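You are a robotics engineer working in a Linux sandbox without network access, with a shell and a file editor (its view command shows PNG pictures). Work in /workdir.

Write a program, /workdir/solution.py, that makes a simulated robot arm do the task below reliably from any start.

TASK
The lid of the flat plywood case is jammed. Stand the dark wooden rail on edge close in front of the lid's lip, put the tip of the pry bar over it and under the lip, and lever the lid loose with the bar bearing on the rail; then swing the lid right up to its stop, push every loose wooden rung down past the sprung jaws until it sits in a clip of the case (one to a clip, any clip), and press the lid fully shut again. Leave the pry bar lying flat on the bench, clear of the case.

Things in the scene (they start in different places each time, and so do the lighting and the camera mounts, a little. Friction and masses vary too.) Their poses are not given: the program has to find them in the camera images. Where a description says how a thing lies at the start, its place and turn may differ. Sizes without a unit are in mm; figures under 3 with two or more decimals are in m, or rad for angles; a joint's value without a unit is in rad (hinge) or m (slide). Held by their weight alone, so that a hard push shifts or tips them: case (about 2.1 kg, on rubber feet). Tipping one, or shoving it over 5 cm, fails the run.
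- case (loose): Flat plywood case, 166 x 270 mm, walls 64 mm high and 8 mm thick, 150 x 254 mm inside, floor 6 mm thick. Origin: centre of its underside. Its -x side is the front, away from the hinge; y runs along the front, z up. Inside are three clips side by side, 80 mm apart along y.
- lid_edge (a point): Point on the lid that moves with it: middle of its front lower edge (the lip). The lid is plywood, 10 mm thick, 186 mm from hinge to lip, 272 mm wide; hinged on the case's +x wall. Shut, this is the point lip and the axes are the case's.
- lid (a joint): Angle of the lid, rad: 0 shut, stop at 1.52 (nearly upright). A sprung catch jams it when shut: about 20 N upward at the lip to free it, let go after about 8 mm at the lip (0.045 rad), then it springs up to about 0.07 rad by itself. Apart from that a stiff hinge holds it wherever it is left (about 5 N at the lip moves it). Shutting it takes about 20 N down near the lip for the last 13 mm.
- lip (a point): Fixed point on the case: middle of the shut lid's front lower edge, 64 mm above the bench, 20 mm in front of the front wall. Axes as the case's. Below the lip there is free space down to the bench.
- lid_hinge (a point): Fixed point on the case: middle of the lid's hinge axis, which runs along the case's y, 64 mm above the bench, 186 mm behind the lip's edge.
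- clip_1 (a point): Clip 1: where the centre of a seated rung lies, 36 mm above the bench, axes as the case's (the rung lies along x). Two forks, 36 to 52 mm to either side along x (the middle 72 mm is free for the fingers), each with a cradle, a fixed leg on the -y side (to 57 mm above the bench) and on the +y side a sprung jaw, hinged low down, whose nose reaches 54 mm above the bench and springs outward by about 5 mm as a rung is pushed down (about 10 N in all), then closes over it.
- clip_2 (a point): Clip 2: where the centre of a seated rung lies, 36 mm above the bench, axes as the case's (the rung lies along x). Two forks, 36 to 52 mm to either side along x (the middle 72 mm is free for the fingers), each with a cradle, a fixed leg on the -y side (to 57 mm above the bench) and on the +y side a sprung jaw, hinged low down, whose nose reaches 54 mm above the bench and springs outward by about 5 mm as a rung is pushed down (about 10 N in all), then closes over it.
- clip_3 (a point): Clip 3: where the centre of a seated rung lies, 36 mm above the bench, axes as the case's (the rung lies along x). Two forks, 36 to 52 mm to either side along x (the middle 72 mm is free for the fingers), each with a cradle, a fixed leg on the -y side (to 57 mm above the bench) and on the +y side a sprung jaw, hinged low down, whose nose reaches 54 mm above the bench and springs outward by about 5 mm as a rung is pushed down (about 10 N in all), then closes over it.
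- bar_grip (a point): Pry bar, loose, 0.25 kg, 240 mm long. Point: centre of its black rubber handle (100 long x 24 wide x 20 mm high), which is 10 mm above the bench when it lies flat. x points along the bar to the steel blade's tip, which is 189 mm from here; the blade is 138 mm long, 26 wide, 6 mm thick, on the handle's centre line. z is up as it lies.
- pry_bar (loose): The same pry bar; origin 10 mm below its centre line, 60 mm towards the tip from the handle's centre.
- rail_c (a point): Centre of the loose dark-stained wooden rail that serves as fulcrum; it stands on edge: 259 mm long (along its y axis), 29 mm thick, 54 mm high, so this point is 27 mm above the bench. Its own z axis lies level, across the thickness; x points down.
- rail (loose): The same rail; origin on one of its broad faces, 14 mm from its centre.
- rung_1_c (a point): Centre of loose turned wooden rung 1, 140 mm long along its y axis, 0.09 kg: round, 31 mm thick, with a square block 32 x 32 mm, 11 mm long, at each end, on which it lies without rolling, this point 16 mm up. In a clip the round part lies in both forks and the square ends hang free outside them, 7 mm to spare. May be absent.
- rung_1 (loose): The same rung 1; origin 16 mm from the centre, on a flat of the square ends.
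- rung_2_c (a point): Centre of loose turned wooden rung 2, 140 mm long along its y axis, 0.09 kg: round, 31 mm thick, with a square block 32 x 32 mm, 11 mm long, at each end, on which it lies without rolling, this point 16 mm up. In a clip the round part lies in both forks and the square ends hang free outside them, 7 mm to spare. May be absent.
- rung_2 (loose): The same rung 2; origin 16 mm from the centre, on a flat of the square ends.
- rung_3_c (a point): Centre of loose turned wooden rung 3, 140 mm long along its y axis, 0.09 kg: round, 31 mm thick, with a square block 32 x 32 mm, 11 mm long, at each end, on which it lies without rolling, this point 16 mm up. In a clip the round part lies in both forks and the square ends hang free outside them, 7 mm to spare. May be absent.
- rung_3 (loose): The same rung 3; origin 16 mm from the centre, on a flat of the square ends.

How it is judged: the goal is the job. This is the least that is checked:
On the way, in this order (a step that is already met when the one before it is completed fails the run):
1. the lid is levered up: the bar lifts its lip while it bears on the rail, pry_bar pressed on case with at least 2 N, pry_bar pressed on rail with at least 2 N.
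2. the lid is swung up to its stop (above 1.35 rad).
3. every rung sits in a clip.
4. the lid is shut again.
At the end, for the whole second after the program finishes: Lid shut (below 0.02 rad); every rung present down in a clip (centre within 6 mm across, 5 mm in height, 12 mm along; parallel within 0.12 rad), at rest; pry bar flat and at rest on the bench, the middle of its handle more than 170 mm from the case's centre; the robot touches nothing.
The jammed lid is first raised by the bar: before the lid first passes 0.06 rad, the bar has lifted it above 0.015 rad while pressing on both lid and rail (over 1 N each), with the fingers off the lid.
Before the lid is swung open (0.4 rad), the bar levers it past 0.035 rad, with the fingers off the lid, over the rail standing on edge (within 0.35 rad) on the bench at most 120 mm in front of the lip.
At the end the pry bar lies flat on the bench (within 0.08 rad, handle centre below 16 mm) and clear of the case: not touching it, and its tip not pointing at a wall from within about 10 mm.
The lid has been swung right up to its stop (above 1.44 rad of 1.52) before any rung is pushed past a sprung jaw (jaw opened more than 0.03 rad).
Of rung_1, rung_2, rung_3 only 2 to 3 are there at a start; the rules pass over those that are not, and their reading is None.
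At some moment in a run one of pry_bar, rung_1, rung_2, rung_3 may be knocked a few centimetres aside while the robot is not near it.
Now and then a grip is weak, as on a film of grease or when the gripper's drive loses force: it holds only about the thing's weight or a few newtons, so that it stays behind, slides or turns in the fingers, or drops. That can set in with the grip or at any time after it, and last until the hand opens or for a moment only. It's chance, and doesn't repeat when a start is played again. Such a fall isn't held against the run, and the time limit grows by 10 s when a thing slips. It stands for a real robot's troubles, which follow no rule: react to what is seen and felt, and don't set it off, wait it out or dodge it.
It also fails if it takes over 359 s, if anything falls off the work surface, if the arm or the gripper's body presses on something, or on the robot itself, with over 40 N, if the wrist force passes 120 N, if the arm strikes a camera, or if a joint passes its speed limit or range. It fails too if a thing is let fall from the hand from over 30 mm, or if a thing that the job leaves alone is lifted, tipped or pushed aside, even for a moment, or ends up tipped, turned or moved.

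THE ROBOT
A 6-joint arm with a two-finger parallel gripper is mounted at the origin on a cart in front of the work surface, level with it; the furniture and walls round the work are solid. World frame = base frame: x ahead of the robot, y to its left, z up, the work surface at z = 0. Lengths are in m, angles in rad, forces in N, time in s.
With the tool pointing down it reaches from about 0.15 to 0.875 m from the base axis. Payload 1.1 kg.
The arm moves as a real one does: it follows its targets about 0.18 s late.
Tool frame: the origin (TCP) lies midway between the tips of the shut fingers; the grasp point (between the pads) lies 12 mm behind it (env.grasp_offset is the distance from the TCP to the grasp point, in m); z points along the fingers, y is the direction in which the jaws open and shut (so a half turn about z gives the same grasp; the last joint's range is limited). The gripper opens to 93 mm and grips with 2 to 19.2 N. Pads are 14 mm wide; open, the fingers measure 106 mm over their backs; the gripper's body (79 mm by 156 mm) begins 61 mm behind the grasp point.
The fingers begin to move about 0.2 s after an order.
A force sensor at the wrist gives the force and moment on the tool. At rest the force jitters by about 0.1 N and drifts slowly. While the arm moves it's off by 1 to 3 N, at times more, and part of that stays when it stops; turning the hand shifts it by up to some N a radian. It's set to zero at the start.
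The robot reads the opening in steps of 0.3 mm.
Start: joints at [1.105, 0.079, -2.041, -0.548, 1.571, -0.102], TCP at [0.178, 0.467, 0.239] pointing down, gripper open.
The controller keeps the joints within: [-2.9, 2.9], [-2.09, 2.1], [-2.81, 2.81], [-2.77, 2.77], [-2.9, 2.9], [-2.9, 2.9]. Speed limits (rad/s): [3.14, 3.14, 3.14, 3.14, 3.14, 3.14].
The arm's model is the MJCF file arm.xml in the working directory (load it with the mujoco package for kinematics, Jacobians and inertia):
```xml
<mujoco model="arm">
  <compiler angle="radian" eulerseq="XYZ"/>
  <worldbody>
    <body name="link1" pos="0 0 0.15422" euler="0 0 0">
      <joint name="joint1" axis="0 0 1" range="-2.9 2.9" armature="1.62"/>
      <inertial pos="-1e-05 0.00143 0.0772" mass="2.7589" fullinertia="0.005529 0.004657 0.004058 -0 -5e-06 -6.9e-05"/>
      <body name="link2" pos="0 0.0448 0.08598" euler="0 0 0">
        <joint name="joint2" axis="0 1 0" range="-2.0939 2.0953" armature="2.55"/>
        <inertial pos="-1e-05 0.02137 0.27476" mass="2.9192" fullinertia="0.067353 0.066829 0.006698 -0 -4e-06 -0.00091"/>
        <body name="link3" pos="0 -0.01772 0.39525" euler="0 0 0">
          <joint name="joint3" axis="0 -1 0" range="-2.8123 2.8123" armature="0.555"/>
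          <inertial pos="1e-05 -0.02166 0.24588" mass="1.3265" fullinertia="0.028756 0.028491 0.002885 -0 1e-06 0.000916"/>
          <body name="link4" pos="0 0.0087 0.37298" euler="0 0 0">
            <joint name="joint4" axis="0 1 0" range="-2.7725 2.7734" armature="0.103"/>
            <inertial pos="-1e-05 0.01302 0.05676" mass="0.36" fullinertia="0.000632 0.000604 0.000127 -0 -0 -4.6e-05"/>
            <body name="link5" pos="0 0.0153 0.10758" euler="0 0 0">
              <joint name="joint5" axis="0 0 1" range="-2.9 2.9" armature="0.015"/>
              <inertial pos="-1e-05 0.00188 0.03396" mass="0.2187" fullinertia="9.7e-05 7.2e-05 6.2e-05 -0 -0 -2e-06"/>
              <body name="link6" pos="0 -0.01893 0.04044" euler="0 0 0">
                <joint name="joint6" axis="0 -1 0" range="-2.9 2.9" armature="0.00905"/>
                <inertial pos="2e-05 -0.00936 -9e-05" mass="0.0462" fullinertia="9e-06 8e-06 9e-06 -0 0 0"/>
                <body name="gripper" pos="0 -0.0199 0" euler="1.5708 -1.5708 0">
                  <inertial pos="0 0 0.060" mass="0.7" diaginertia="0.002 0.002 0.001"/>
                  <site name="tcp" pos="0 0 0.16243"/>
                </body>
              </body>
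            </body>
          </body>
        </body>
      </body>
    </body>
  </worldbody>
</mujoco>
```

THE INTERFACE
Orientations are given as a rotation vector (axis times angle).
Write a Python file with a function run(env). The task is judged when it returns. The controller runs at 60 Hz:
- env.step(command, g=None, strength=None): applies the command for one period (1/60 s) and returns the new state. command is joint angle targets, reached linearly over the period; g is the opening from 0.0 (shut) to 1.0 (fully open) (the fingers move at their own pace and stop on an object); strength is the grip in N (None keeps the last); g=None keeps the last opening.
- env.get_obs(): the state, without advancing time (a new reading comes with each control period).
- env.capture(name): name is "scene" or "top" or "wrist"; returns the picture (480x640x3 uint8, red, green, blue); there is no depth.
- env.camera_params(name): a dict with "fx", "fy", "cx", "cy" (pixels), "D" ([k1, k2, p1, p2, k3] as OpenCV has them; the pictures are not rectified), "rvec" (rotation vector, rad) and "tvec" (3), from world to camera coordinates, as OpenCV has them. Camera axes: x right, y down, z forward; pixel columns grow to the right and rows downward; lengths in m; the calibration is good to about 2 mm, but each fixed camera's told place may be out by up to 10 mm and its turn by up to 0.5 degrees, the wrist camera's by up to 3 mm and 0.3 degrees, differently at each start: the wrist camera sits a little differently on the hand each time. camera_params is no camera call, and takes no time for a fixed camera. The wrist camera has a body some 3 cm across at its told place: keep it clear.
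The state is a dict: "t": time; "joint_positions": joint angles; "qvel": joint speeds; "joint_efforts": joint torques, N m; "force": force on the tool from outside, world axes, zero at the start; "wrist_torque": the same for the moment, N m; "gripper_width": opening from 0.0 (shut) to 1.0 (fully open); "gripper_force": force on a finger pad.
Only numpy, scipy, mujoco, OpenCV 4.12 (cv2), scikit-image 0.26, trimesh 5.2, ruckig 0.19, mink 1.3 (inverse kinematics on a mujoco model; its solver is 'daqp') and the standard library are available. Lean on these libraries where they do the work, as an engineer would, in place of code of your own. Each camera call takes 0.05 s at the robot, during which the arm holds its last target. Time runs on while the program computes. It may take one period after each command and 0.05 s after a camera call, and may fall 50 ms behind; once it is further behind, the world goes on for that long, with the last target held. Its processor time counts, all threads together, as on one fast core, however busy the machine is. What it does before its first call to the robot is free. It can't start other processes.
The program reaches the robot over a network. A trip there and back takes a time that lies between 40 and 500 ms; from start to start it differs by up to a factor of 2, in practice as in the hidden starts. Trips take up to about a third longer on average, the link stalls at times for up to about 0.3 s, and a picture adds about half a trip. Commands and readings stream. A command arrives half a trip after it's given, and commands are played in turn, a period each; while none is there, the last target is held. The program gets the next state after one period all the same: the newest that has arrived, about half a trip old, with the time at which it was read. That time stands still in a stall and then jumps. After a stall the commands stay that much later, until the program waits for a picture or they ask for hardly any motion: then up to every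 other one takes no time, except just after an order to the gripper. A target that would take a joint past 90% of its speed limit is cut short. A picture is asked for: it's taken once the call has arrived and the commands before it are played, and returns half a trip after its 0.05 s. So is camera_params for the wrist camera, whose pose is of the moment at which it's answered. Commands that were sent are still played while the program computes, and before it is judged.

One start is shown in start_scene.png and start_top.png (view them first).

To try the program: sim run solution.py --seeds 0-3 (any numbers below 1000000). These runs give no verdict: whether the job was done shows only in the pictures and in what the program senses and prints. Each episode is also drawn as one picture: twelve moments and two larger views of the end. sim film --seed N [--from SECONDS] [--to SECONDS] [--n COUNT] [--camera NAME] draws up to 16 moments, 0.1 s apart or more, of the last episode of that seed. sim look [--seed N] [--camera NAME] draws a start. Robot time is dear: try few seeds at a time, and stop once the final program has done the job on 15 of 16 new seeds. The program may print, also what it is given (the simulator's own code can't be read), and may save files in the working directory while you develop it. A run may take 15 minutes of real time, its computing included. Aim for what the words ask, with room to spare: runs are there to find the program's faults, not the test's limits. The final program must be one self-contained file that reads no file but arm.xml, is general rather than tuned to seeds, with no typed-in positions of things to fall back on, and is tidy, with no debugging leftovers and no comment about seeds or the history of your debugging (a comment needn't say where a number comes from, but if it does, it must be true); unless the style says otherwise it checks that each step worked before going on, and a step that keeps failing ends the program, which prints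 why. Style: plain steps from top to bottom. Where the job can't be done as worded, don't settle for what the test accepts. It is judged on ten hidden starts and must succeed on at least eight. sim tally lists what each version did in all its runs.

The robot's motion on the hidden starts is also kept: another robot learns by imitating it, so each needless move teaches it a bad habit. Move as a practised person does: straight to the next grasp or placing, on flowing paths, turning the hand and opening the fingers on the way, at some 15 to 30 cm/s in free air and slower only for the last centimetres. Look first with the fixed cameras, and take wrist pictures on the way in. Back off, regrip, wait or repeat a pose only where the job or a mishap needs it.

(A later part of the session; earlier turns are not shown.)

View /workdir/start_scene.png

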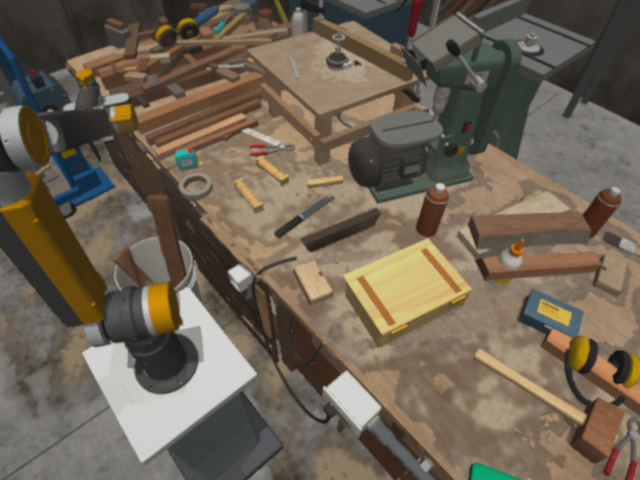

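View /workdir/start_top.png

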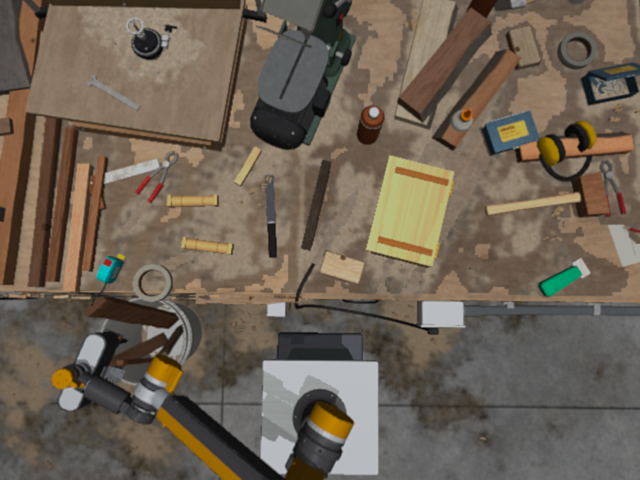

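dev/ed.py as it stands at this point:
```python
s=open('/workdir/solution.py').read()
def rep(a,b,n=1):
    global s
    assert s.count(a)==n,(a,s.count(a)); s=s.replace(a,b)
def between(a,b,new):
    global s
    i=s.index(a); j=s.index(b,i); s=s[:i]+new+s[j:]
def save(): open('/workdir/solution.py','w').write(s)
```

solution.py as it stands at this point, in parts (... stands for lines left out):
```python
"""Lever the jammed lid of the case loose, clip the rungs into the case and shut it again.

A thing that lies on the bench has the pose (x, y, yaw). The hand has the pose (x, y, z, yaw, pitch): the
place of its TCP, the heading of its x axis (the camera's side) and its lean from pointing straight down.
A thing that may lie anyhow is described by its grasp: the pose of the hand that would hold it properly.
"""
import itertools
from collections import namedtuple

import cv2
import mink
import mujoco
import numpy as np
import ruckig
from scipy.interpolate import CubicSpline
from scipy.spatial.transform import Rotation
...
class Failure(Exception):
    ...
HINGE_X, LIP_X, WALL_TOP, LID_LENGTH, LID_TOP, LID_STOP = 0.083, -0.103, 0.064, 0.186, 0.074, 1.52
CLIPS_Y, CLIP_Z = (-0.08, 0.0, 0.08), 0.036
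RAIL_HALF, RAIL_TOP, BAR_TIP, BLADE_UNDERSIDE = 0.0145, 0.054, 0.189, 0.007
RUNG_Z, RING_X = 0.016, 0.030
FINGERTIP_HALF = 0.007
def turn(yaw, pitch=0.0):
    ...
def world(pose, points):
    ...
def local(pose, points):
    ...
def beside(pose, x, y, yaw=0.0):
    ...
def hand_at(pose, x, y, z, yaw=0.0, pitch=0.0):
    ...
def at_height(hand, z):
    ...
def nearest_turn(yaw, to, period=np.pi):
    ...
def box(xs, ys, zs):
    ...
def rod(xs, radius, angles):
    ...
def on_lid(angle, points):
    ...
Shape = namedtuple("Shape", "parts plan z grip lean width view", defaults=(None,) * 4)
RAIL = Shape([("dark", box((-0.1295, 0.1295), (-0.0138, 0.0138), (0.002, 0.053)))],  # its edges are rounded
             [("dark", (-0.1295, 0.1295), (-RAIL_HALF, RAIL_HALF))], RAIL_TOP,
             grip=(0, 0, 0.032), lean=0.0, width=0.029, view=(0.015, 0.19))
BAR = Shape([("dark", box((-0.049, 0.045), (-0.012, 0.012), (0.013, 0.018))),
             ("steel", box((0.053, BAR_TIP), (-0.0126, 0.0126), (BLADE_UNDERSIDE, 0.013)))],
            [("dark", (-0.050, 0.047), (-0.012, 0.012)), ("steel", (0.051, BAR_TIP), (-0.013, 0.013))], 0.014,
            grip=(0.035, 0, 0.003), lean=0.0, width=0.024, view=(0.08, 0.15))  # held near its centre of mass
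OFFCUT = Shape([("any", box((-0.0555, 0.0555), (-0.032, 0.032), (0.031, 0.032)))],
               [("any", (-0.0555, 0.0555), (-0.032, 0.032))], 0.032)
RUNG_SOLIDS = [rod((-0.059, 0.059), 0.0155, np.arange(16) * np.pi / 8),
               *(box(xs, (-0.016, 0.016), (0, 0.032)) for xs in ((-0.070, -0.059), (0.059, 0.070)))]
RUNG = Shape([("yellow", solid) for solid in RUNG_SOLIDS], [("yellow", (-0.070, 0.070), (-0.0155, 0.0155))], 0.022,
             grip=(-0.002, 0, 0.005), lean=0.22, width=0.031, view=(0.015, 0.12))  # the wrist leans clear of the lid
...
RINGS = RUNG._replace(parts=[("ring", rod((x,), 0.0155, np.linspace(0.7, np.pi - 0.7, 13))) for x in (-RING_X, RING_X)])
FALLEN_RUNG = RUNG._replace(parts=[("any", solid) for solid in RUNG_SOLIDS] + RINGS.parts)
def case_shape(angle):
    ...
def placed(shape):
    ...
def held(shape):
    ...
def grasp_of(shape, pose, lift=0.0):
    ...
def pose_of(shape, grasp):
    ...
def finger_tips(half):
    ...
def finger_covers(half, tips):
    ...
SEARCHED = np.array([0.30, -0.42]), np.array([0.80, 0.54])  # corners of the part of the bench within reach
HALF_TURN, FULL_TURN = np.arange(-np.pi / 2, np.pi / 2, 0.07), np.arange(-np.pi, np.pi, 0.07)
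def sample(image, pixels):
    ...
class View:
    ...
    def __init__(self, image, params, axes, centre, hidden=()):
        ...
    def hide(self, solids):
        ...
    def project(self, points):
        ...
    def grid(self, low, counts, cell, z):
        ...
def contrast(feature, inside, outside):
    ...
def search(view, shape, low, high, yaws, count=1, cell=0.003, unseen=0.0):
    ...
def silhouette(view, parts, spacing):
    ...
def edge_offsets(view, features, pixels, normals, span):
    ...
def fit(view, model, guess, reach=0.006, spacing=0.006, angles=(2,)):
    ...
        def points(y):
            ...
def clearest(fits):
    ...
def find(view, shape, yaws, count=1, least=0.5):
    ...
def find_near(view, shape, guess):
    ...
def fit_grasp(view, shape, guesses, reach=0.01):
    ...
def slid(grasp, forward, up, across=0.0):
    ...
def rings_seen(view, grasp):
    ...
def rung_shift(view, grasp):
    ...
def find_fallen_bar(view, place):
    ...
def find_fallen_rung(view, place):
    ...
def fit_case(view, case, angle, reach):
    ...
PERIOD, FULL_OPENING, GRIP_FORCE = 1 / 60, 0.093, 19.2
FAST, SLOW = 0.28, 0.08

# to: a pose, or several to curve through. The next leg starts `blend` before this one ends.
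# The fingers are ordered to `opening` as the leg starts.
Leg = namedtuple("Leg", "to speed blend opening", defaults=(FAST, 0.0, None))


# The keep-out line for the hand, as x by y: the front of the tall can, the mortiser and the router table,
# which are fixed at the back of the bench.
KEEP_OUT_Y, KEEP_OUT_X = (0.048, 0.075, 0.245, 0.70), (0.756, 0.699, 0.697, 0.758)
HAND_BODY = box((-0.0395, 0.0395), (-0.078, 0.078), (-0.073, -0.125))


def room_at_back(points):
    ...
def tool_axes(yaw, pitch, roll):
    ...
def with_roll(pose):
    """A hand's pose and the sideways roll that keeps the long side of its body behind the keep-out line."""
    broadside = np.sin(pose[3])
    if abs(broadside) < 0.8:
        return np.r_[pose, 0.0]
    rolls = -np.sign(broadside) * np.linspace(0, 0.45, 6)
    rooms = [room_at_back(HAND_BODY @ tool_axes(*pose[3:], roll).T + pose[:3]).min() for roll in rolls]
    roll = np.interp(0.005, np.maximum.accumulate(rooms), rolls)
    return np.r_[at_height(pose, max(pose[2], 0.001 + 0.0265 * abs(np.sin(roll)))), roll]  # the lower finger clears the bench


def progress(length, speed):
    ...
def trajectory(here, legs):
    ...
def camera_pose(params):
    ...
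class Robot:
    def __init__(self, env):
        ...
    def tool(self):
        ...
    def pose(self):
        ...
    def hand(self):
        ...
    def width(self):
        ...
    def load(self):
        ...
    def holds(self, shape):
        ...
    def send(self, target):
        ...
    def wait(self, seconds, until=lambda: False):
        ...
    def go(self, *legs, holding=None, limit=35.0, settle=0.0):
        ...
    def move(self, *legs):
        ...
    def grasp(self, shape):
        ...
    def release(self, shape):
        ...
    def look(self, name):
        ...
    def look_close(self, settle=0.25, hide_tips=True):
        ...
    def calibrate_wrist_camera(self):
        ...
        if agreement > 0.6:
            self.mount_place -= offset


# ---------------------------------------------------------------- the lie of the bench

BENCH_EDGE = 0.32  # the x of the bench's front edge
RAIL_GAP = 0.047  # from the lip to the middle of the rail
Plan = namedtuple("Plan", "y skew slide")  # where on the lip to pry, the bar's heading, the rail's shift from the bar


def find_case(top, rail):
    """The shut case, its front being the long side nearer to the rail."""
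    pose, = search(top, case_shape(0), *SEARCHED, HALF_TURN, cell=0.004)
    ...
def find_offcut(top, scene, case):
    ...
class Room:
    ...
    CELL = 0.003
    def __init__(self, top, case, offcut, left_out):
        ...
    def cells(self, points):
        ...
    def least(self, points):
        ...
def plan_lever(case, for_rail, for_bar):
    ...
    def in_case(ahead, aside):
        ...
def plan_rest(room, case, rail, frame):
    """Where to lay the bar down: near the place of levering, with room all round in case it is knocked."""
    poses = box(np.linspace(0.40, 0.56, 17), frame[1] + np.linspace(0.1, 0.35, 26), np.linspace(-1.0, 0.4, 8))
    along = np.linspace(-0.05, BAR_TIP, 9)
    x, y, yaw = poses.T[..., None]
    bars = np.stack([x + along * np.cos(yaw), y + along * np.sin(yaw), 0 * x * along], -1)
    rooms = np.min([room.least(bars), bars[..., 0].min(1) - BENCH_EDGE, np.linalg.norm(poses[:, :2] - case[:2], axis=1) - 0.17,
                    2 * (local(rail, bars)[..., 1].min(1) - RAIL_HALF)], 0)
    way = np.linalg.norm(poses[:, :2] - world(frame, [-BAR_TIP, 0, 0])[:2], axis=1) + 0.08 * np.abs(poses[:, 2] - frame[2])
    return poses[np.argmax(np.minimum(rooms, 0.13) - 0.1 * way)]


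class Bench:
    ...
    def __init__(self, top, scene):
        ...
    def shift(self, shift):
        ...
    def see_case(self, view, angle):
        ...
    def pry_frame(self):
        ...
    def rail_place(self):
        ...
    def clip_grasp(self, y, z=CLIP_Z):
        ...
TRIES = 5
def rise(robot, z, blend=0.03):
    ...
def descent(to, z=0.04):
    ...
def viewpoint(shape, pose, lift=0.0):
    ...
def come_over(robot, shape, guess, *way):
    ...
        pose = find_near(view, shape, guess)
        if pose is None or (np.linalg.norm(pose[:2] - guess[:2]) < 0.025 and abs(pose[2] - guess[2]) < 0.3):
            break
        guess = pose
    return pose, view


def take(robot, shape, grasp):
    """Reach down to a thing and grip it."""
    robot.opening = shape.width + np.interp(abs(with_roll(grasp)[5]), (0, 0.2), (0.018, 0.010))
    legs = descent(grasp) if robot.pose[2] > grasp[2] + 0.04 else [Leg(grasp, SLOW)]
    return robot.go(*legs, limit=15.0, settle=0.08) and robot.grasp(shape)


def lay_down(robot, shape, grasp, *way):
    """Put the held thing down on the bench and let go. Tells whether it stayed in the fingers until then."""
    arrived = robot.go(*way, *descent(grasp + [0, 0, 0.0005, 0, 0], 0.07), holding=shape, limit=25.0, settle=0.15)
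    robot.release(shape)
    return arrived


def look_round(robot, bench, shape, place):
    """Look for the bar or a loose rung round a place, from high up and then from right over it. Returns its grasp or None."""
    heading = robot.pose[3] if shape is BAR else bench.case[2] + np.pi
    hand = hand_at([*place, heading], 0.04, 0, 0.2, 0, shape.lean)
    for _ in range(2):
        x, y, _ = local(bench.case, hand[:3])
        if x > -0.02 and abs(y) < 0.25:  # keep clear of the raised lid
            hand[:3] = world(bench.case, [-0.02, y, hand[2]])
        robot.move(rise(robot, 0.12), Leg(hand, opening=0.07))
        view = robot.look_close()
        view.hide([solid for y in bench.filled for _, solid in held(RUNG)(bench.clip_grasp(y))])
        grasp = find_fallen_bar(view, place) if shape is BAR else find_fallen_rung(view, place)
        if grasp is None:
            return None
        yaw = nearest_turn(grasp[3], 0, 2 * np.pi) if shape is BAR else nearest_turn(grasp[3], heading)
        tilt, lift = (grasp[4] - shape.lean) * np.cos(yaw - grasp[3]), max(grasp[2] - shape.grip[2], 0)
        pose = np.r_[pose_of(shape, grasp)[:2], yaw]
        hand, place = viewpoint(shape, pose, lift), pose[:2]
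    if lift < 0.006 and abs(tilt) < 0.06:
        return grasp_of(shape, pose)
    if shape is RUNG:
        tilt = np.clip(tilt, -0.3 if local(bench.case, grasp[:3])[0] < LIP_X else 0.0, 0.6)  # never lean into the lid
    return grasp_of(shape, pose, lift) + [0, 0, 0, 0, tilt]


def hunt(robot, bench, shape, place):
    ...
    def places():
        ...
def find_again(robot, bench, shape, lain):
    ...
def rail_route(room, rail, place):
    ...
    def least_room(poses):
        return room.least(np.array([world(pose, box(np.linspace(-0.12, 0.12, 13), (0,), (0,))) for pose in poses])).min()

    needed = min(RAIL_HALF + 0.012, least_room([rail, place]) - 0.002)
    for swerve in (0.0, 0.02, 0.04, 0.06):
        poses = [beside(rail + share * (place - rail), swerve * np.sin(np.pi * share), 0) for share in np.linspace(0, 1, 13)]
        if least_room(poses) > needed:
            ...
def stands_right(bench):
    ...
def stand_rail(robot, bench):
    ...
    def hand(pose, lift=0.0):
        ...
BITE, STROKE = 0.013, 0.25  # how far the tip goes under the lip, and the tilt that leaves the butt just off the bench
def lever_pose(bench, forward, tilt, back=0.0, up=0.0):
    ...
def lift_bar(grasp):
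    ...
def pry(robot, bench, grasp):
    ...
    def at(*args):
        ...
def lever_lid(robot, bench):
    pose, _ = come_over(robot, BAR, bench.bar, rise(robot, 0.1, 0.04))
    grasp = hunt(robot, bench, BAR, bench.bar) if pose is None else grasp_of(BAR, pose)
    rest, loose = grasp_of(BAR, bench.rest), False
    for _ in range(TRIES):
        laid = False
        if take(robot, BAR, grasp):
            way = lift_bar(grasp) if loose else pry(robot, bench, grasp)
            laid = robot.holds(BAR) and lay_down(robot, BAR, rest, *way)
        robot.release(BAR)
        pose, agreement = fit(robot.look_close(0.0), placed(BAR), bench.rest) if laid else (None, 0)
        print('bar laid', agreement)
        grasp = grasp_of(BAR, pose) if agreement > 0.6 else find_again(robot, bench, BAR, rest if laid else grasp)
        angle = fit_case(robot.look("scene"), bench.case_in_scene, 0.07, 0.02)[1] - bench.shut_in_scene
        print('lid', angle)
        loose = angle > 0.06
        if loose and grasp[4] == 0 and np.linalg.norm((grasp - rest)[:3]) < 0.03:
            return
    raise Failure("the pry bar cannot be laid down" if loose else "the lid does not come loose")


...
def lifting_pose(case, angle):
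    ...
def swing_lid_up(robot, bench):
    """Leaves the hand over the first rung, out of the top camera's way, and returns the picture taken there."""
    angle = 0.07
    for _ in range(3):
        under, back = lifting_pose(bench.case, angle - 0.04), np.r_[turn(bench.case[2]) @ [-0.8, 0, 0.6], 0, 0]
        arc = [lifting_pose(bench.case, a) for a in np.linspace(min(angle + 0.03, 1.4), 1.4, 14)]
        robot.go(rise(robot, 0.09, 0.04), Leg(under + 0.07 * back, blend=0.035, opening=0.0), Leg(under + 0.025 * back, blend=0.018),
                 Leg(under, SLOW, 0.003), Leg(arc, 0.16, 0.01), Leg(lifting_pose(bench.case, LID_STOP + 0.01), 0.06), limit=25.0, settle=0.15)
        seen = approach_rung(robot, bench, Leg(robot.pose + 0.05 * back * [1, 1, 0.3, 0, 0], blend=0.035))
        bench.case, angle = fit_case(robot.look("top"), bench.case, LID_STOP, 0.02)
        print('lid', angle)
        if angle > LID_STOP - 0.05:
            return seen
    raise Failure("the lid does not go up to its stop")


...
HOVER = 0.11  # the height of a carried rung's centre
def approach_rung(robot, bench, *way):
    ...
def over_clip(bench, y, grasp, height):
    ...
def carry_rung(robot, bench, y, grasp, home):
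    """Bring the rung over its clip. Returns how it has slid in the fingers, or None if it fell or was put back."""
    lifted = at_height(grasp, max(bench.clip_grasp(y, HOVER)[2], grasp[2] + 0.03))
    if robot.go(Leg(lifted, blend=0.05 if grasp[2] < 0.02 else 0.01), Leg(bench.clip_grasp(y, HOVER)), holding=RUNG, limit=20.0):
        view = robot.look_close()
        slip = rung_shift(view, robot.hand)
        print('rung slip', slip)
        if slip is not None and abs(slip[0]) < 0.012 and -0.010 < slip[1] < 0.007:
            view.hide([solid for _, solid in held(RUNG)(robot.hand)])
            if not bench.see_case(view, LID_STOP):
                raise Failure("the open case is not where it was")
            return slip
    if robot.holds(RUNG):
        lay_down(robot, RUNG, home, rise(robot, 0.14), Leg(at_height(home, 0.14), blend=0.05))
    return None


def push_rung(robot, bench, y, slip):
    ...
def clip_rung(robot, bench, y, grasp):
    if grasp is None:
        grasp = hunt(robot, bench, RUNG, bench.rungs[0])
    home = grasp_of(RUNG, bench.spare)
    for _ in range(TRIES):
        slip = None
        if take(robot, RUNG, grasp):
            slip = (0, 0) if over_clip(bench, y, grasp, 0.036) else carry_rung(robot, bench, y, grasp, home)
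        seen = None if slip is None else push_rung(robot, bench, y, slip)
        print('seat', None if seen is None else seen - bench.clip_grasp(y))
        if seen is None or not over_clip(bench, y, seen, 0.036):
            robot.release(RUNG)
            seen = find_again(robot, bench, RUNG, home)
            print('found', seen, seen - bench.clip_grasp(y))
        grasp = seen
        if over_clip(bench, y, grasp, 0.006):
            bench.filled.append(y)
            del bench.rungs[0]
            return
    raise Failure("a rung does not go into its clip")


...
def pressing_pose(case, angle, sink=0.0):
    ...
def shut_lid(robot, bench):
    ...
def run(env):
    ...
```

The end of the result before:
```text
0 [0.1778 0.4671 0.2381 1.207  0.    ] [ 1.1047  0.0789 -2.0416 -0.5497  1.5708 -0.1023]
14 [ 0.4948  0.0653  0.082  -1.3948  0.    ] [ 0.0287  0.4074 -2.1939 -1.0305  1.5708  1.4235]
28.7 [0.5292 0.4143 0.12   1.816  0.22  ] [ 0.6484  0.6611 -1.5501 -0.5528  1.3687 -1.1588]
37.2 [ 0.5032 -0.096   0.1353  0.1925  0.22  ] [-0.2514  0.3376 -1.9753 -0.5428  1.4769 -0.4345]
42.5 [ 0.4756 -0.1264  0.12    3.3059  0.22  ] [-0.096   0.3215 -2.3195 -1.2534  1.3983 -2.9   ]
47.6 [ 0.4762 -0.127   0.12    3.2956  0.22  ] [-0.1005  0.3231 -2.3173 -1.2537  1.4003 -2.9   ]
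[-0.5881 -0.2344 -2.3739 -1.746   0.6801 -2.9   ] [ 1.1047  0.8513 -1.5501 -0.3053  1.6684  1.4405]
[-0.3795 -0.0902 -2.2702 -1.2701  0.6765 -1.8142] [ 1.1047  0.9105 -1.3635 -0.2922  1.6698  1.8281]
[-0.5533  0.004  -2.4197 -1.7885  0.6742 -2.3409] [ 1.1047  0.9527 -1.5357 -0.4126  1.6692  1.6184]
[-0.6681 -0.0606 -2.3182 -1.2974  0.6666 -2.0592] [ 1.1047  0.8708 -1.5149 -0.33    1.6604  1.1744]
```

```bash
cd /workdir && python - <<'E'
import sys; sys.path.insert(0,'dev')
from ed import *
between("def take(robot, shape, grasp):","def lay_down",'''def take(robot, shape, grasp, cramped=False):
    """Reach down to a thing and grip it. In a cramped place the fingers feel their way down."""
    robot.opening = shape.width + np.interp(abs(with_roll(grasp)[5]), (0, 0.2), (0.018, 0.010))
    if robot.pose[2] < grasp[2] + 0.04:
        legs = [Leg(grasp, SLOW)]
    elif cramped:
        legs = [Leg(at_height(grasp, max(grasp[2] + 0.02, LID_TOP)), blend=0.003), Leg(grasp, 0.03)]
    else:
        legs = descent(grasp)
    return robot.go(*legs, limit=12.0, settle=0.08) and robot.grasp(shape)


''')
rep("        if take(robot, RUNG, grasp):","        if take(robot, RUNG, grasp, cramped=local(bench.case, grasp[:3])[0] > LIP_X - 2 * RAIL_GAP):")
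rep("""        yaw = nearest_turn(grasp[3], 0, 2 * np.pi) if shape is BAR else nearest_turn(grasp[3], heading)
""","""        if shape is BAR:
            yaw = nearest_turn(grasp[3], 0, 2 * np.pi)
        else:  # of the two grasps, the one nearer to a clip's that the last joint can reach
            yaw = nearest_turn(grasp[3], min(heading, np.arctan2(grasp[1], grasp[0]) + 1.2))
""")
rep("loose = angle > 0.06","loose = angle > 0.05")
save()
E
cp solution.py dev/v11_debug.py; grep -v "^ *print('\|print(bench.plan" dev/v11_debug.py > solution.py; grep -n print solution.py; awk 'length>120{print FILENAME":"NR": "$0}' solution.py; python -m pyflakes solution.py 2>&1 | head
```

```text
1051:        print(f"Done: {len(bench.filled)} rungs are clipped in and the lid is shut.")
1053:        print(f"Stopped: {reason}.")
solution.py:206:     flat = {name: cv2.GaussianBlur(sample(image, pixels), (0, 0), 0.002 / cell) for name, image in view.features.items()}
solution.py:227:     """Points on the rings and on the outline of the solids: feature, two vertices, the share between them, the normal."""
solution.py:229:     hulls = {i: cv2.convexHull(pixels[i], returnPoints=False).ravel() for i, part in enumerate(parts) if part[0] != "ring"}
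solution.py:253:         step = contrast(feature, lambda name: sample(view.features[name], inner), lambda name: sample(view.features[name], outer))
solution.py:310:     start, = search(view, shape, guess[:2] - 0.05, guess[:2] + 0.05, guess[2] + np.linspace(-0.6, 0.6, 41), 1, 0.002, 0.4)
solution.py:360:         grasp = fit_grasp(view, FALLEN_RUNG, [guess + [0, 0, 0, 0, pitch] for pitch in (0, -0.2, 0.2, -0.5, 0.5)], 0.005)
solution.py:406:     return np.r_[at_height(pose, max(pose[2], 0.001 + 0.0265 * abs(np.sin(roll)))), roll]  # the lower finger clears the bench
solution.py:631:     cost = 2000 * (np.maximum(0.022 - rooms, 0) ** 2).sum(0) + (np.abs(y) + np.abs(y + slide) + 0.5 * np.abs(skew))[:, 0]
solution.py:643:     rooms = np.min([room.least(bars), bars[..., 0].min(1) - BENCH_EDGE, np.linalg.norm(poses[:, :2] - case[:2], axis=1) - 0.17,
solution.py:645:     way = np.linalg.norm(poses[:, :2] - world(frame, [-BAR_TIP, 0, 0])[:2], axis=1) + 0.08 * np.abs(poses[:, 2] - frame[2])
solution.py:653:         rails, bars, self.rungs = find(top, RAIL, HALF_TURN), find(top, BAR, FULL_TURN), find(top, RUNG, HALF_TURN, 6, 0.85)
solution.py:658:         scene.centre = scene.centre + np.r_[(self.case - fit(scene, placed(case_shape(0)), self.case_in_scene)[0])[:2], 0]
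solution.py:688:         return beside(self.pry_frame(), -RAIL_GAP, self.plan.slide, nearest_turn(self.case[2] + np.pi / 2, 0) - self.case[2])
solution.py:745:     """Look for the bar or a loose rung round a place, from high up and then from right over it. Returns its grasp or None."""
solution.py:801:     """The poses to carry the rail through and how high: just over the bench if there is a free way, so it cannot fall far."""
solution.py:803:         return room.least(np.array([world(pose, box(np.linspace(-0.12, 0.12, 13), (0,), (0,))) for pose in poses])).min()
solution.py:807:         poses = [beside(rail + share * (place - rail), swerve * np.sin(np.pi * share), 0) for share in np.linspace(0, 1, 13)]
solution.py:819:     # A rail that goes past the end of the lip is held off its middle, so that the hand keeps away from the tall things there.
solution.py:840:             carried = robot.go(Leg(hand(rail, lift), blend=0.007), Leg([hand(pose, lift) for pose in route], blend=0.015),
solution.py:928:         robot.go(rise(robot, 0.09, 0.04), Leg(under + 0.07 * back, blend=0.035, opening=0.0), Leg(under + 0.025 * back, blend=0.018),
solution.py:929:                  Leg(under, SLOW, 0.003), Leg(arc, 0.16, 0.01), Leg(lifting_pose(bench.case, LID_STOP + 0.01), 0.06), limit=25.0, settle=0.15)
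solution.py:963:     if robot.go(Leg(lifted, blend=0.05 if grasp[2] < 0.02 else 0.01), Leg(bench.clip_grasp(y, HOVER)), holding=RUNG, limit=20.0):
solution.py:986:     shift, _ = fit(view, lambda x: held(RINGS)(slid(seat, 0, *x)), (0.026, 0), 0.008, angles=())  # left on top of the jaw?
solution.py:1024:         over = [Leg(hand_at(case, 0, 0, 0.275, np.pi), blend=0.035, opening=0.0), Leg(at_height(behind, 0.272), blend=0.018)]
```

```bash
cd /workdir && python - <<'E'
import sys; sys.path.insert(0,'dev')
from ed import *
rep("limit=12.0, settle=0.08)","limit=15.0, settle=0.08)")
rep("""    flat = {name: cv2.GaussianBlur(sample(image, pixels), (0, 0), 0.002 / cell) for name, image in view.features.items()}
""","""    flat = {name: cv2.GaussianBlur(sample(image, pixels), (0, 0), 0.002 / cell)
            for name, image in view.features.items()}
""")
rep('''"""Points on the rings and on the outline of the solids: feature, two vertices, the share between them, the normal."""''',
    '''"""Points on the rings and on the solids' outline: feature, two vertices, the share between them, the normal."""''')
rep("""returnPoints=False).ravel() for i, part in enumerate(parts) if part[0] != "ring"}""","""returnPoints=False).ravel()
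             for i, (feature, _) in enumerate(parts) if feature != "ring"}""")
rep("""inner), lambda name: sample(view.features[name], outer))""","""inner),
                        lambda name: sample(view.features[name], outer))""")
rep("""    start, = search(view, shape, guess[:2] - 0.05, guess[:2] + 0.05, guess[2] + np.linspace(-0.6, 0.6, 41), 1, 0.002, 0.4)
""","""    yaws = guess[2] + np.linspace(-0.6, 0.6, 41)
    start, = search(view, shape, guess[:2] - 0.05, guess[:2] + 0.05, yaws, cell=0.002, unseen=0.4)
""")
rep("""        grasp = fit_grasp(view, FALLEN_RUNG, [guess + [0, 0, 0, 0, pitch] for pitch in (0, -0.2, 0.2, -0.5, 0.5)], 0.005)
""","""        tilted = [guess + [0, 0, 0, 0, pitch] for pitch in (0, -0.2, 0.2, -0.5, 0.5)]
        grasp = fit_grasp(view, FALLEN_RUNG, tilted, 0.005)
""")
rep("""    return np.r_[at_height(pose, max(pose[2], 0.001 + 0.0265 * abs(np.sin(roll)))), roll]  # the lower finger clears the bench
""","""    lowest = 0.001 + 0.0265 * abs(np.sin(roll))  # at which the lower finger clears the bench
    return np.r_[at_height(pose, max(pose[2], lowest)), roll]
""")
rep("""    cost = 2000 * (np.maximum(0.022 - rooms, 0) ** 2).sum(0) + (np.abs(y) + np.abs(y + slide) + 0.5 * np.abs(skew))[:, 0]
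""","""    off_middle = (np.abs(y) + np.abs(y + slide) + 0.5 * np.abs(skew))[:, 0]
    cost = 2000 * (np.maximum(0.022 - rooms, 0) ** 2).sum(0) + off_middle
""")
between("    rooms = np.min([room.least(bars)","    return poses[np.argmax(np.minimum","""    rooms = np.min([room.least(bars), bars[..., 0].min(1) - BENCH_EDGE,
                    np.linalg.norm(poses[:, :2] - case[:2], axis=1) - CLEAR_OF_CASE,
                    2 * (local(rail, bars)[..., 1].min(1) - RAIL_HALF)], 0)
    handle = world(frame, [-BAR_TIP, 0, 0])[:2]
    way = np.linalg.norm(poses[:, :2] - handle, axis=1) + 0.08 * np.abs(poses[:, 2] - frame[2])
""")
rep("RAIL_GAP = 0.047  #","CLEAR_OF_CASE = 0.17  # from the case's centre to the handle of the bar that is laid aside, at least\nRAIL_GAP = 0.047  #")
rep("""        rails, bars, self.rungs = find(top, RAIL, HALF_TURN), find(top, BAR, FULL_TURN), find(top, RUNG, HALF_TURN, 6, 0.85)
""","""        rails, bars = find(top, RAIL, HALF_TURN), find(top, BAR, FULL_TURN)
        self.rungs = find(top, RUNG, HALF_TURN, count=6, least=0.85)
""")
rep("""        scene.centre = scene.centre + np.r_[(self.case - fit(scene, placed(case_shape(0)), self.case_in_scene)[0])[:2], 0]
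""","""        mismatch = self.case - fit(scene, placed(case_shape(0)), self.case_in_scene)[0]
        scene.centre = scene.centre + [*mismatch[:2], 0]
""")
rep("""        return beside(self.pry_frame(), -RAIL_GAP, self.plan.slide, nearest_turn(self.case[2] + np.pi / 2, 0) - self.case[2])
""","""        crosswise = nearest_turn(self.case[2] + np.pi / 2, 0) - self.case[2]
        return beside(self.pry_frame(), -RAIL_GAP, self.plan.slide, crosswise)
""")
rep('''"""Look for the bar or a loose rung round a place, from high up and then from right over it. Returns its grasp or None."""''',
    '''"""The grasp of the bar or a loose rung round a place, seen from high up and then from right over it, or None."""''')
between('''    """The poses to carry the rail through''',"        if least_room(poses) > needed",'''    """The poses to carry the rail through and how high: where the way is free, so low that it cannot fall far."""
    spine = box(np.linspace(-0.12, 0.12, 13), (0,), (0,))

    def least_room(poses):
        return room.least(np.array([world(pose, spine) for pose in poses])).min()

    needed = min(RAIL_HALF + 0.012, least_room([rail, place]) - 0.002)
    for swerve in (0.0, 0.02, 0.04, 0.06):
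        poses = [beside(rail + share * (place - rail), swerve * np.sin(np.pi * share), 0)
                 for share in np.linspace(0, 1, 13)]
''')
rep("# A rail that goes past the end of the lip is held off its middle, so that the hand keeps away from the tall things there.",
    "# A rail that goes past the end of the lip is held off its middle, to keep the hand from the tall things there.")
rep("""blend=0.007), Leg([hand(pose, lift) for pose in route], blend=0.015),""","""blend=0.007),
                               Leg([hand(pose, lift) for pose in route], blend=0.015),""")
between("        under, back = lifting_pose(bench.case, angle - 0.04)","        bench.case, angle = fit_case(robot.look(\"top\")","""        under, back = lifting_pose(bench.case, angle - 0.04), np.r_[turn(bench.case[2]) @ [-0.8, 0, 0.6], 0, 0]
        arc = [lifting_pose(bench.case, a) for a in np.linspace(min(angle + 0.03, 1.4), 1.4, 14)]
        robot.go(rise(robot, 0.09, 0.04), Leg(under + 0.07 * back, blend=0.035, opening=0.0),
                 Leg(under + 0.025 * back, blend=0.018), Leg(under, SLOW, 0.003), Leg(arc, 0.16, 0.01),
                 Leg(lifting_pose(bench.case, LID_STOP + 0.01), 0.06), limit=25.0, settle=0.15)
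        seen = approach_rung(robot, bench, Leg(robot.pose + 0.05 * back * [1, 1, 0.3, 0, 0], blend=0.035))
""")
rep('''    """Leaves the hand over the first rung, out of the top camera's way, and returns the picture taken there."""''',
    '''    """Leaves the hand over the first rung, out of the top camera's way, and returns that rung's grasp or None."""''')
between("    lifted = at_height(grasp, max(bench.clip_grasp(y, HOVER)","        view = robot.look_close()\n        slip","""    over = bench.clip_grasp(y, HOVER)
    lift = Leg(at_height(grasp, max(over[2], grasp[2] + 0.03)), blend=0.05 if grasp[2] < 0.02 else 0.01)
    if robot.go(lift, Leg(over), holding=RUNG, limit=20.0):
""")
rep("""    shift, _ = fit(view, lambda x: held(RINGS)(slid(seat, 0, *x)), (0.026, 0), 0.008, angles=())  # left on top of the jaw?
""","""    # A weak grip leaves the rung lying on top of the jaw, where one ring is hidden.
    shift, _ = fit(view, lambda x: held(RINGS)(slid(seat, 0, *x)), (0.026, 0), 0.008, angles=())
""")
rep("""blend=0.035, opening=0.0), Leg(at_height(behind, 0.272), blend=0.018)]""","""blend=0.035, opening=0.0),
                Leg(at_height(behind, 0.272), blend=0.018)]""")
rep("where one ring is hidden","where a ring may be out of sight")
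rep("""A thing that may lie anyhow is described""","""A sideways roll is added to it only where the hand must keep clear of the machines at the back of the bench.
A thing that may lie anyhow is described""")
rep("the front of the tall can, the mortiser and the router table,","the front of the tall can, the green machine and the router table,")
rep("keeps the long side of its body behind the keep-out line","keeps the end of its body on this side of the keep-out line")
rep("""    broadside = np.sin(pose[3])
    if abs(broadside) < 0.8:
        return np.r_[pose, 0.0]
    rolls = -np.sign(broadside) *""","""    leftward = np.sin(pose[3])
    if abs(leftward) < 0.8:  # the body lies along the line
        return np.r_[pose, 0.0]
    rolls = -np.sign(leftward) *""")
save()
E
awk 'length>120{print FILENAME":"NR": "$0}' solution.py; sed -n '373,425p;575,800p' solution.py; python - <<'E'
import ast,re
src=open('/workdir/solution.py').read(); t=ast.parse(src)
names={n.name for n in ast.walk(t) if isinstance(n,(ast.FunctionDef,ast.ClassDef))}|{n.id for n in ast.walk(t) if isinstance(n,ast.Name) and isinstance(n.ctx,ast.Store)}|{n.attr for n in ast.walk(t) if isinstance(n,ast.Attribute) and isinstance(n.ctx,ast.Store)}
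print([n for n in names if len(re.findall(r'\b'+n+r'\b',src))<2])
E
```

```text
    """The case's pose and the lid's angle."""
    x, agreement = fit(view, lambda x: placed(case_shape(x[3]))(x[:3]), [*case, angle], reach, angles=(2, 3))
    if agreement < 0.4:
        raise Failure("the case is not where it was")
    return x[:3], x[3]


# ---------------------------------------------------------------- the robot

PERIOD, FULL_OPENING, GRIP_FORCE = 1 / 60, 0.093, 19.2
FAST, SLOW = 0.28, 0.08

# to: a pose, or several to curve through. The next leg starts `blend` before this one ends.
# The fingers are ordered to `opening` as the leg starts.
Leg = namedtuple("Leg", "to speed blend opening", defaults=(FAST, 0.0, None))


# The keep-out line for the hand, as x by y: the front of the tall can, the green machine and the router table,
# which are fixed at the back of the bench.
KEEP_OUT_Y, KEEP_OUT_X = (0.048, 0.075, 0.245, 0.70), (0.756, 0.699, 0.697, 0.758)
HAND_BODY = box((-0.0395, 0.0395), (-0.078, 0.078), (-0.073, -0.125))


def room_at_back(points):
    return np.interp(points[..., 1], KEEP_OUT_Y, KEEP_OUT_X) - points[..., 0]


def tool_axes(yaw, pitch, roll):
    return Rotation.from_euler("ZXY", (yaw, roll, pitch)).as_matrix() * [1, -1, -1]


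def with_roll(pose):
    """A hand's pose and the sideways roll that keeps the end of its body on this side of the keep-out line."""
    leftward = np.sin(pose[3])
    if abs(leftward) < 0.8:  # the body lies along the line
        return np.r_[pose, 0.0]
    rolls = -np.sign(leftward) * np.linspace(0, 0.45, 6)
    rooms = [room_at_back(HAND_BODY @ tool_axes(*pose[3:], roll).T + pose[:3]).min() for roll in rolls]
    roll = np.interp(0.005, np.maximum.accumulate(rooms), rolls)
    lowest = 0.001 + 0.0265 * abs(np.sin(roll))  # at which the lower finger clears the bench
    return np.r_[at_height(pose, max(pose[2], lowest)), roll]


def progress(length, speed):
    """The distance covered after each period of a jerk-limited move."""
    task, path = ruckig.InputParameter(1), ruckig.Trajectory(1)
    task.current_position, task.target_position = [0.0], [length]
    task.max_velocity, task.max_acceleration, task.max_jerk = [speed], [1.0], [7.0]
    ruckig.Ruckig(1).calculate(task, path)
    times = np.minimum(np.arange(PERIOD, path.duration + PERIOD, PERIOD), path.duration)
    return np.array([path.at_time(t)[0][0] for t in times])




def find_case(top, rail):
    """The shut case, its front being the long side nearer to the rail."""
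    pose, = search(top, case_shape(0), *SEARCHED, HALF_TURN, cell=0.004)
    if local(pose, [*rail[:2], 0])[0] > 0:
        pose = beside(pose, LIP_X + HINGE_X, 0, np.pi)
    pose[2] = nearest_turn(pose[2], 0, 2 * np.pi)
    pose, agreement = fit(top, placed(case_shape(0)), pose, 0.01)
    if agreement < 0.5:
        raise Failure("the top camera does not show the case")
    return pose


def find_offcut(top, scene, case):
    """The pale offcut that lies about in front of the case. It hardly stands out, so both cameras have a say."""
    middle = world(case, [LIP_X - 0.1, 0, 0])[:2]
    poses = search(top, OFFCUT, np.r_[SEARCHED[0][0] + 0.04, middle[1] - 0.24], middle + [0.12, 0.14], HALF_TURN, 8)
    fits = [fit(top, placed(OFFCUT), pose) for pose in poses]
    return clearest([(pose, agreement + fit(scene, placed(OFFCUT), pose)[1]) for pose, agreement in fits])[0]


class Room:
    """How far each place on the bench is from the nearest dark or yellow thing or the offcut, some left out."""
    CELL = 0.003

    def __init__(self, top, case, offcut, left_out):
        self.low = SEARCHED[0] - 0.12
        pixels = top.grid(self.low, ((SEARCHED[1] + 0.12 - self.low) / self.CELL).astype(int), self.CELL, 0.02)
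        dark, yellow = (sample(top.features[name], pixels) for name in ("dark", "yellow"))
        lid = world(case, box((-0.05, 0, 0.05), (-0.05, 0, 0.05), (LID_TOP,)))
        plywood = np.median(sample(top.features["yellow"], top.project(lid)[None]))
        taken = ((dark > np.median(dark) + 2.4) | (yellow > (np.median(yellow) + plywood) / 2)).astype(np.uint8)
        cover = np.zeros_like(top.valid)
        for solid in left_out:
            cv2.fillConvexPoly(cover, cv2.convexHull(np.rint(top.project(solid)).astype(np.int32)), 1)
        taken[sample(cv2.dilate(cover, np.ones((7, 7))), pixels) > 0] = 0
        taken = cv2.morphologyEx(taken, cv2.MORPH_OPEN, np.ones((5, 5)))
        cv2.fillConvexPoly(taken, cv2.convexHull(self.cells(placed(OFFCUT)(offcut)[0][1]).astype(np.int32)), 1)
        outside, inside = (cv2.distanceTransform(mask, cv2.DIST_L2, 5) for mask in (1 - taken, taken))
        self.distance = self.CELL * (outside - inside)

    def cells(self, points):
        return ((points[..., :2] - self.low) / self.CELL)[..., ::-1]

    def least(self, points):
        """The least room in each row of points."""
        return sample(self.distance, self.cells(points)).min(1)


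def plan_lever(case, for_rail, for_bar):
    """Where to stand the rail and to pry: as near to the lip's middle and as square as the other things allow."""
    plans = box(np.linspace(-0.1, 0.1, 21), np.linspace(-0.5, 0.5, 11), np.linspace(-0.105, 0.105, 43))
    y, skew, slide = plans.T[..., None]

    def in_case(ahead, aside):
        x = LIP_X + ahead * np.cos(skew) - aside * np.sin(skew)
        return np.stack([x, y + ahead * np.sin(skew) + aside * np.cos(skew), 0 * x], -1)

    rail, handle = in_case(-RAIL_GAP, slide + np.linspace(-0.12, 0.12, 13)), in_case(np.linspace(-0.225, -0.09, 8), 0)
    hand = np.hstack([in_case(np.linspace(-0.22, -0.10, 13), side) for side in (-0.078, 0.078)])
    rooms = np.stack([for_rail.least(world(case, rail)) - RAIL_HALF, for_bar.least(world(case, handle)) - 0.018,
                      LIP_X - RAIL_HALF - rail[..., 0].max(1), world(case, rail)[..., 0].min(1) - BENCH_EDGE + 0.05,
                      room_at_back(world(case, hand)).min(1)])
    off_middle = (np.abs(y) + np.abs(y + slide) + 0.5 * np.abs(skew))[:, 0]
    cost = 2000 * (np.maximum(0.022 - rooms, 0) ** 2).sum(0) + off_middle
    if rooms[:, cost.argmin()].min() < 0.003:
        raise Failure("there is no room for the rail in front of the lip")
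    return Plan(*plans[cost.argmin()])


def plan_rest(room, case, rail, frame):
    """Where to lay the bar down: near the place of levering, with room all round in case it is knocked."""
    poses = box(np.linspace(0.40, 0.56, 17), frame[1] + np.linspace(0.1, 0.35, 26), np.linspace(-1.0, 0.4, 8))
    along = np.linspace(-0.05, BAR_TIP, 9)
    x, y, yaw = poses.T[..., None]
    bars = np.stack([x + along * np.cos(yaw), y + along * np.sin(yaw), 0 * x * along], -1)
    rooms = np.min([room.least(bars), bars[..., 0].min(1) - BENCH_EDGE,
                    np.linalg.norm(poses[:, :2] - case[:2], axis=1) - CLEAR_OF_CASE,
                    2 * (local(rail, bars)[..., 1].min(1) - RAIL_HALF)], 0)
    handle = world(frame, [-BAR_TIP, 0, 0])[:2]
    way = np.linalg.norm(poses[:, :2] - handle, axis=1) + 0.08 * np.abs(poses[:, 2] - frame[2])
    return poses[np.argmax(np.minimum(rooms, 0.13) - 0.1 * way)]


class Bench:
    """What is known of the things on the bench, at first from the fixed cameras."""

    def __init__(self, top, scene):
        rails, bars = find(top, RAIL, HALF_TURN), find(top, BAR, FULL_TURN)
        self.rungs = find(top, RUNG, HALF_TURN, count=6, least=0.85)
        if not (rails and bars and 2 <= len(self.rungs) <= len(CLIPS_Y)):
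            raise Failure("the top camera does not show the rail, the bar and two or three rungs")
        self.rail, self.bar, self.case = rails[0], bars[0], find_case(top, rails[0])
        self.case_in_scene, self.shut_in_scene = fit_case(scene, self.case, 0.0, 0.025)  # with that camera's errors
        mismatch = self.case - fit(scene, placed(case_shape(0)), self.case_in_scene)[0]
        scene.centre = scene.centre + [*mismatch[:2], 0]
        case, rail, bar = ([solid for _, solid in placed(shape)(pose)]
                           for shape, pose in ((case_shape(0), self.case), (RAIL, self.rail), (BAR, self.bar)))
        top.hide([1.08 * solid - 0.08 * solid.mean(0) for solid in case + rail + bar])
        offcut = find_offcut(top, scene, self.case)
        self.room = Room(top, self.case, offcut, case + rail)
        cleared = Room(top, self.case, offcut, case + rail + bar)
        self.plan = plan_lever(self.case, self.room, cleared)
        self.rest = plan_rest(cleared, self.case, self.rail_place(), self.pry_frame())
        self.rungs.sort(key=lambda rung: -rung[0])  # the farthest goes to the nearest clip, so no path skirts the back
        self.filled, self.spare = [], None  # the clips that hold a rung, and a free place to put a rung back

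    def shift(self, shift):
        self.room.low = self.room.low + shift
        for pose in (self.case, self.bar, self.rest, *self.rungs):
            pose[:2] += shift

    def see_case(self, view, angle):
        """Refine the case's pose from a wrist picture. Tells whether the picture shows it."""
        for reach in (0.012, 0.03):
            case, agreement = fit(view, placed(case_shape(angle)), self.case, reach)
            if agreement > 0.7:
                self.case = case
                return True
        return False

    def pry_frame(self):
        return beside(self.case, LIP_X, self.plan.y, self.plan.skew)

    def rail_place(self):
        crosswise = nearest_turn(self.case[2] + np.pi / 2, 0) - self.case[2]
        return beside(self.pry_frame(), -RAIL_GAP, self.plan.slide, crosswise)

    def clip_grasp(self, y, z=CLIP_Z):
        """The hand's pose with a rung's centre at this height over a clip, the camera away from the lid."""
        return grasp_of(RUNG, beside(self.case, 0, y, np.pi), z - RUNG_Z)


# ---------------------------------------------------------------- handling things

TRIES = 5


def rise(robot, z, blend=0.03):
    return Leg(at_height(robot.pose, max(z, robot.pose[2])), blend=blend)


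def descent(to, z=0.04):
    """The legs that come straight down from z above a pose and arrive slowly."""
    return Leg(at_height(to, to[2] + z), blend=0.03), Leg(at_height(to, to[2] + 0.012), blend=0.012), Leg(to, SLOW)


def viewpoint(shape, pose, lift=0.0):
    return hand_at(pose, shape.view[0], 0, shape.view[1] + lift, 0, shape.lean)


def come_over(robot, shape, guess, *way):
    """Move over a thing on the bench, which may have been knocked. Returns its pose, or None, and the picture."""
    for _ in range(3):
        robot.move(*way, Leg(viewpoint(shape, guess), opening=shape.width + 0.018))
        view, way = robot.look_close(), ()
        pose = find_near(view, shape, guess)
        if pose is None or (np.linalg.norm(pose[:2] - guess[:2]) < 0.025 and abs(pose[2] - guess[2]) < 0.3):
            break
        guess = pose
    return pose, view


def take(robot, shape, grasp, cramped=False):
    """Reach down to a thing and grip it. In a cramped place the fingers feel their way down."""
    robot.opening = shape.width + np.interp(abs(with_roll(grasp)[5]), (0, 0.2), (0.018, 0.010))
    if robot.pose[2] < grasp[2] + 0.04:
        legs = [Leg(grasp, SLOW)]
    elif cramped:
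        legs = [Leg(at_height(grasp, max(grasp[2] + 0.02, LID_TOP)), blend=0.003), Leg(grasp, 0.03)]
    else:
        legs = descent(grasp)
    return robot.go(*legs, limit=15.0, settle=0.08) and robot.grasp(shape)


def lay_down(robot, shape, grasp, *way):
    """Put the held thing down on the bench and let go. Tells whether it stayed in the fingers until then."""
    arrived = robot.go(*way, *descent(grasp + [0, 0, 0.0005, 0, 0], 0.07), holding=shape, limit=25.0, settle=0.15)
    robot.release(shape)
    return arrived


def look_round(robot, bench, shape, place):
    """The grasp of the bar or a loose rung round a place, seen from high up and then from right over it, or None."""
    heading = robot.pose[3] if shape is BAR else bench.case[2] + np.pi
    hand = hand_at([*place, heading], 0.04, 0, 0.2, 0, shape.lean)
    for _ in range(2):
        x, y, _ = local(bench.case, hand[:3])
        if x > -0.02 and abs(y) < 0.25:  # keep clear of the raised lid
            hand[:3] = world(bench.case, [-0.02, y, hand[2]])
        robot.move(rise(robot, 0.12), Leg(hand, opening=0.07))
        view = robot.look_close()
        view.hide([solid for y in bench.filled for _, solid in held(RUNG)(bench.clip_grasp(y))])
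        grasp = find_fallen_bar(view, place) if shape is BAR else find_fallen_rung(view, place)
        if grasp is None:
            return None
        if shape is BAR:
            yaw = nearest_turn(grasp[3], 0, 2 * np.pi)
        else:  # of the two grasps, the one nearer to a clip's that the last joint can reach
            yaw = nearest_turn(grasp[3], min(heading, np.arctan2(grasp[1], grasp[0]) + 1.2))
        tilt, lift = (grasp[4] - shape.lean) * np.cos(yaw - grasp[3]), max(grasp[2] - shape.grip[2], 0)
        pose = np.r_[pose_of(shape, grasp)[:2], yaw]
        hand, place = viewpoint(shape, pose, lift), pose[:2]
    if lift < 0.006 and abs(tilt) < 0.06:
        return grasp_of(shape, pose)
    if shape is RUNG:
        tilt = np.clip(tilt, -0.3 if local(bench.case, grasp[:3])[0] < LIP_X else 0.0, 0.6)  # never lean into the lid
    return grasp_of(shape, pose, lift) + [0, 0, 0, 0, tilt]


def hunt(robot, bench, shape, place):
    """The grasp of the bar or of a loose rung after a mishap: round a place, else on the bench, else in the case."""
    def places():
        yield place[:2]
        robot.move(Leg(robot.start))
        spots = [pose[:2] for pose in find(robot.look("top"), shape, FULL_TURN, 4, 0.6)]
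        yield from sorted(spots, key=lambda spot: np.linalg.norm(spot - place[:2]))
        yield bench.case[:2]

    for spot in places():
        grasp = look_round(robot, bench, shape, spot)
        if grasp is not None:
            return grasp
    raise Failure("the pry bar is lost" if shape is BAR else "a rung is lost")

['current_position', 'max_jerk', 'run', 'max_acceleration', 'target_position', 'max_velocity']
```

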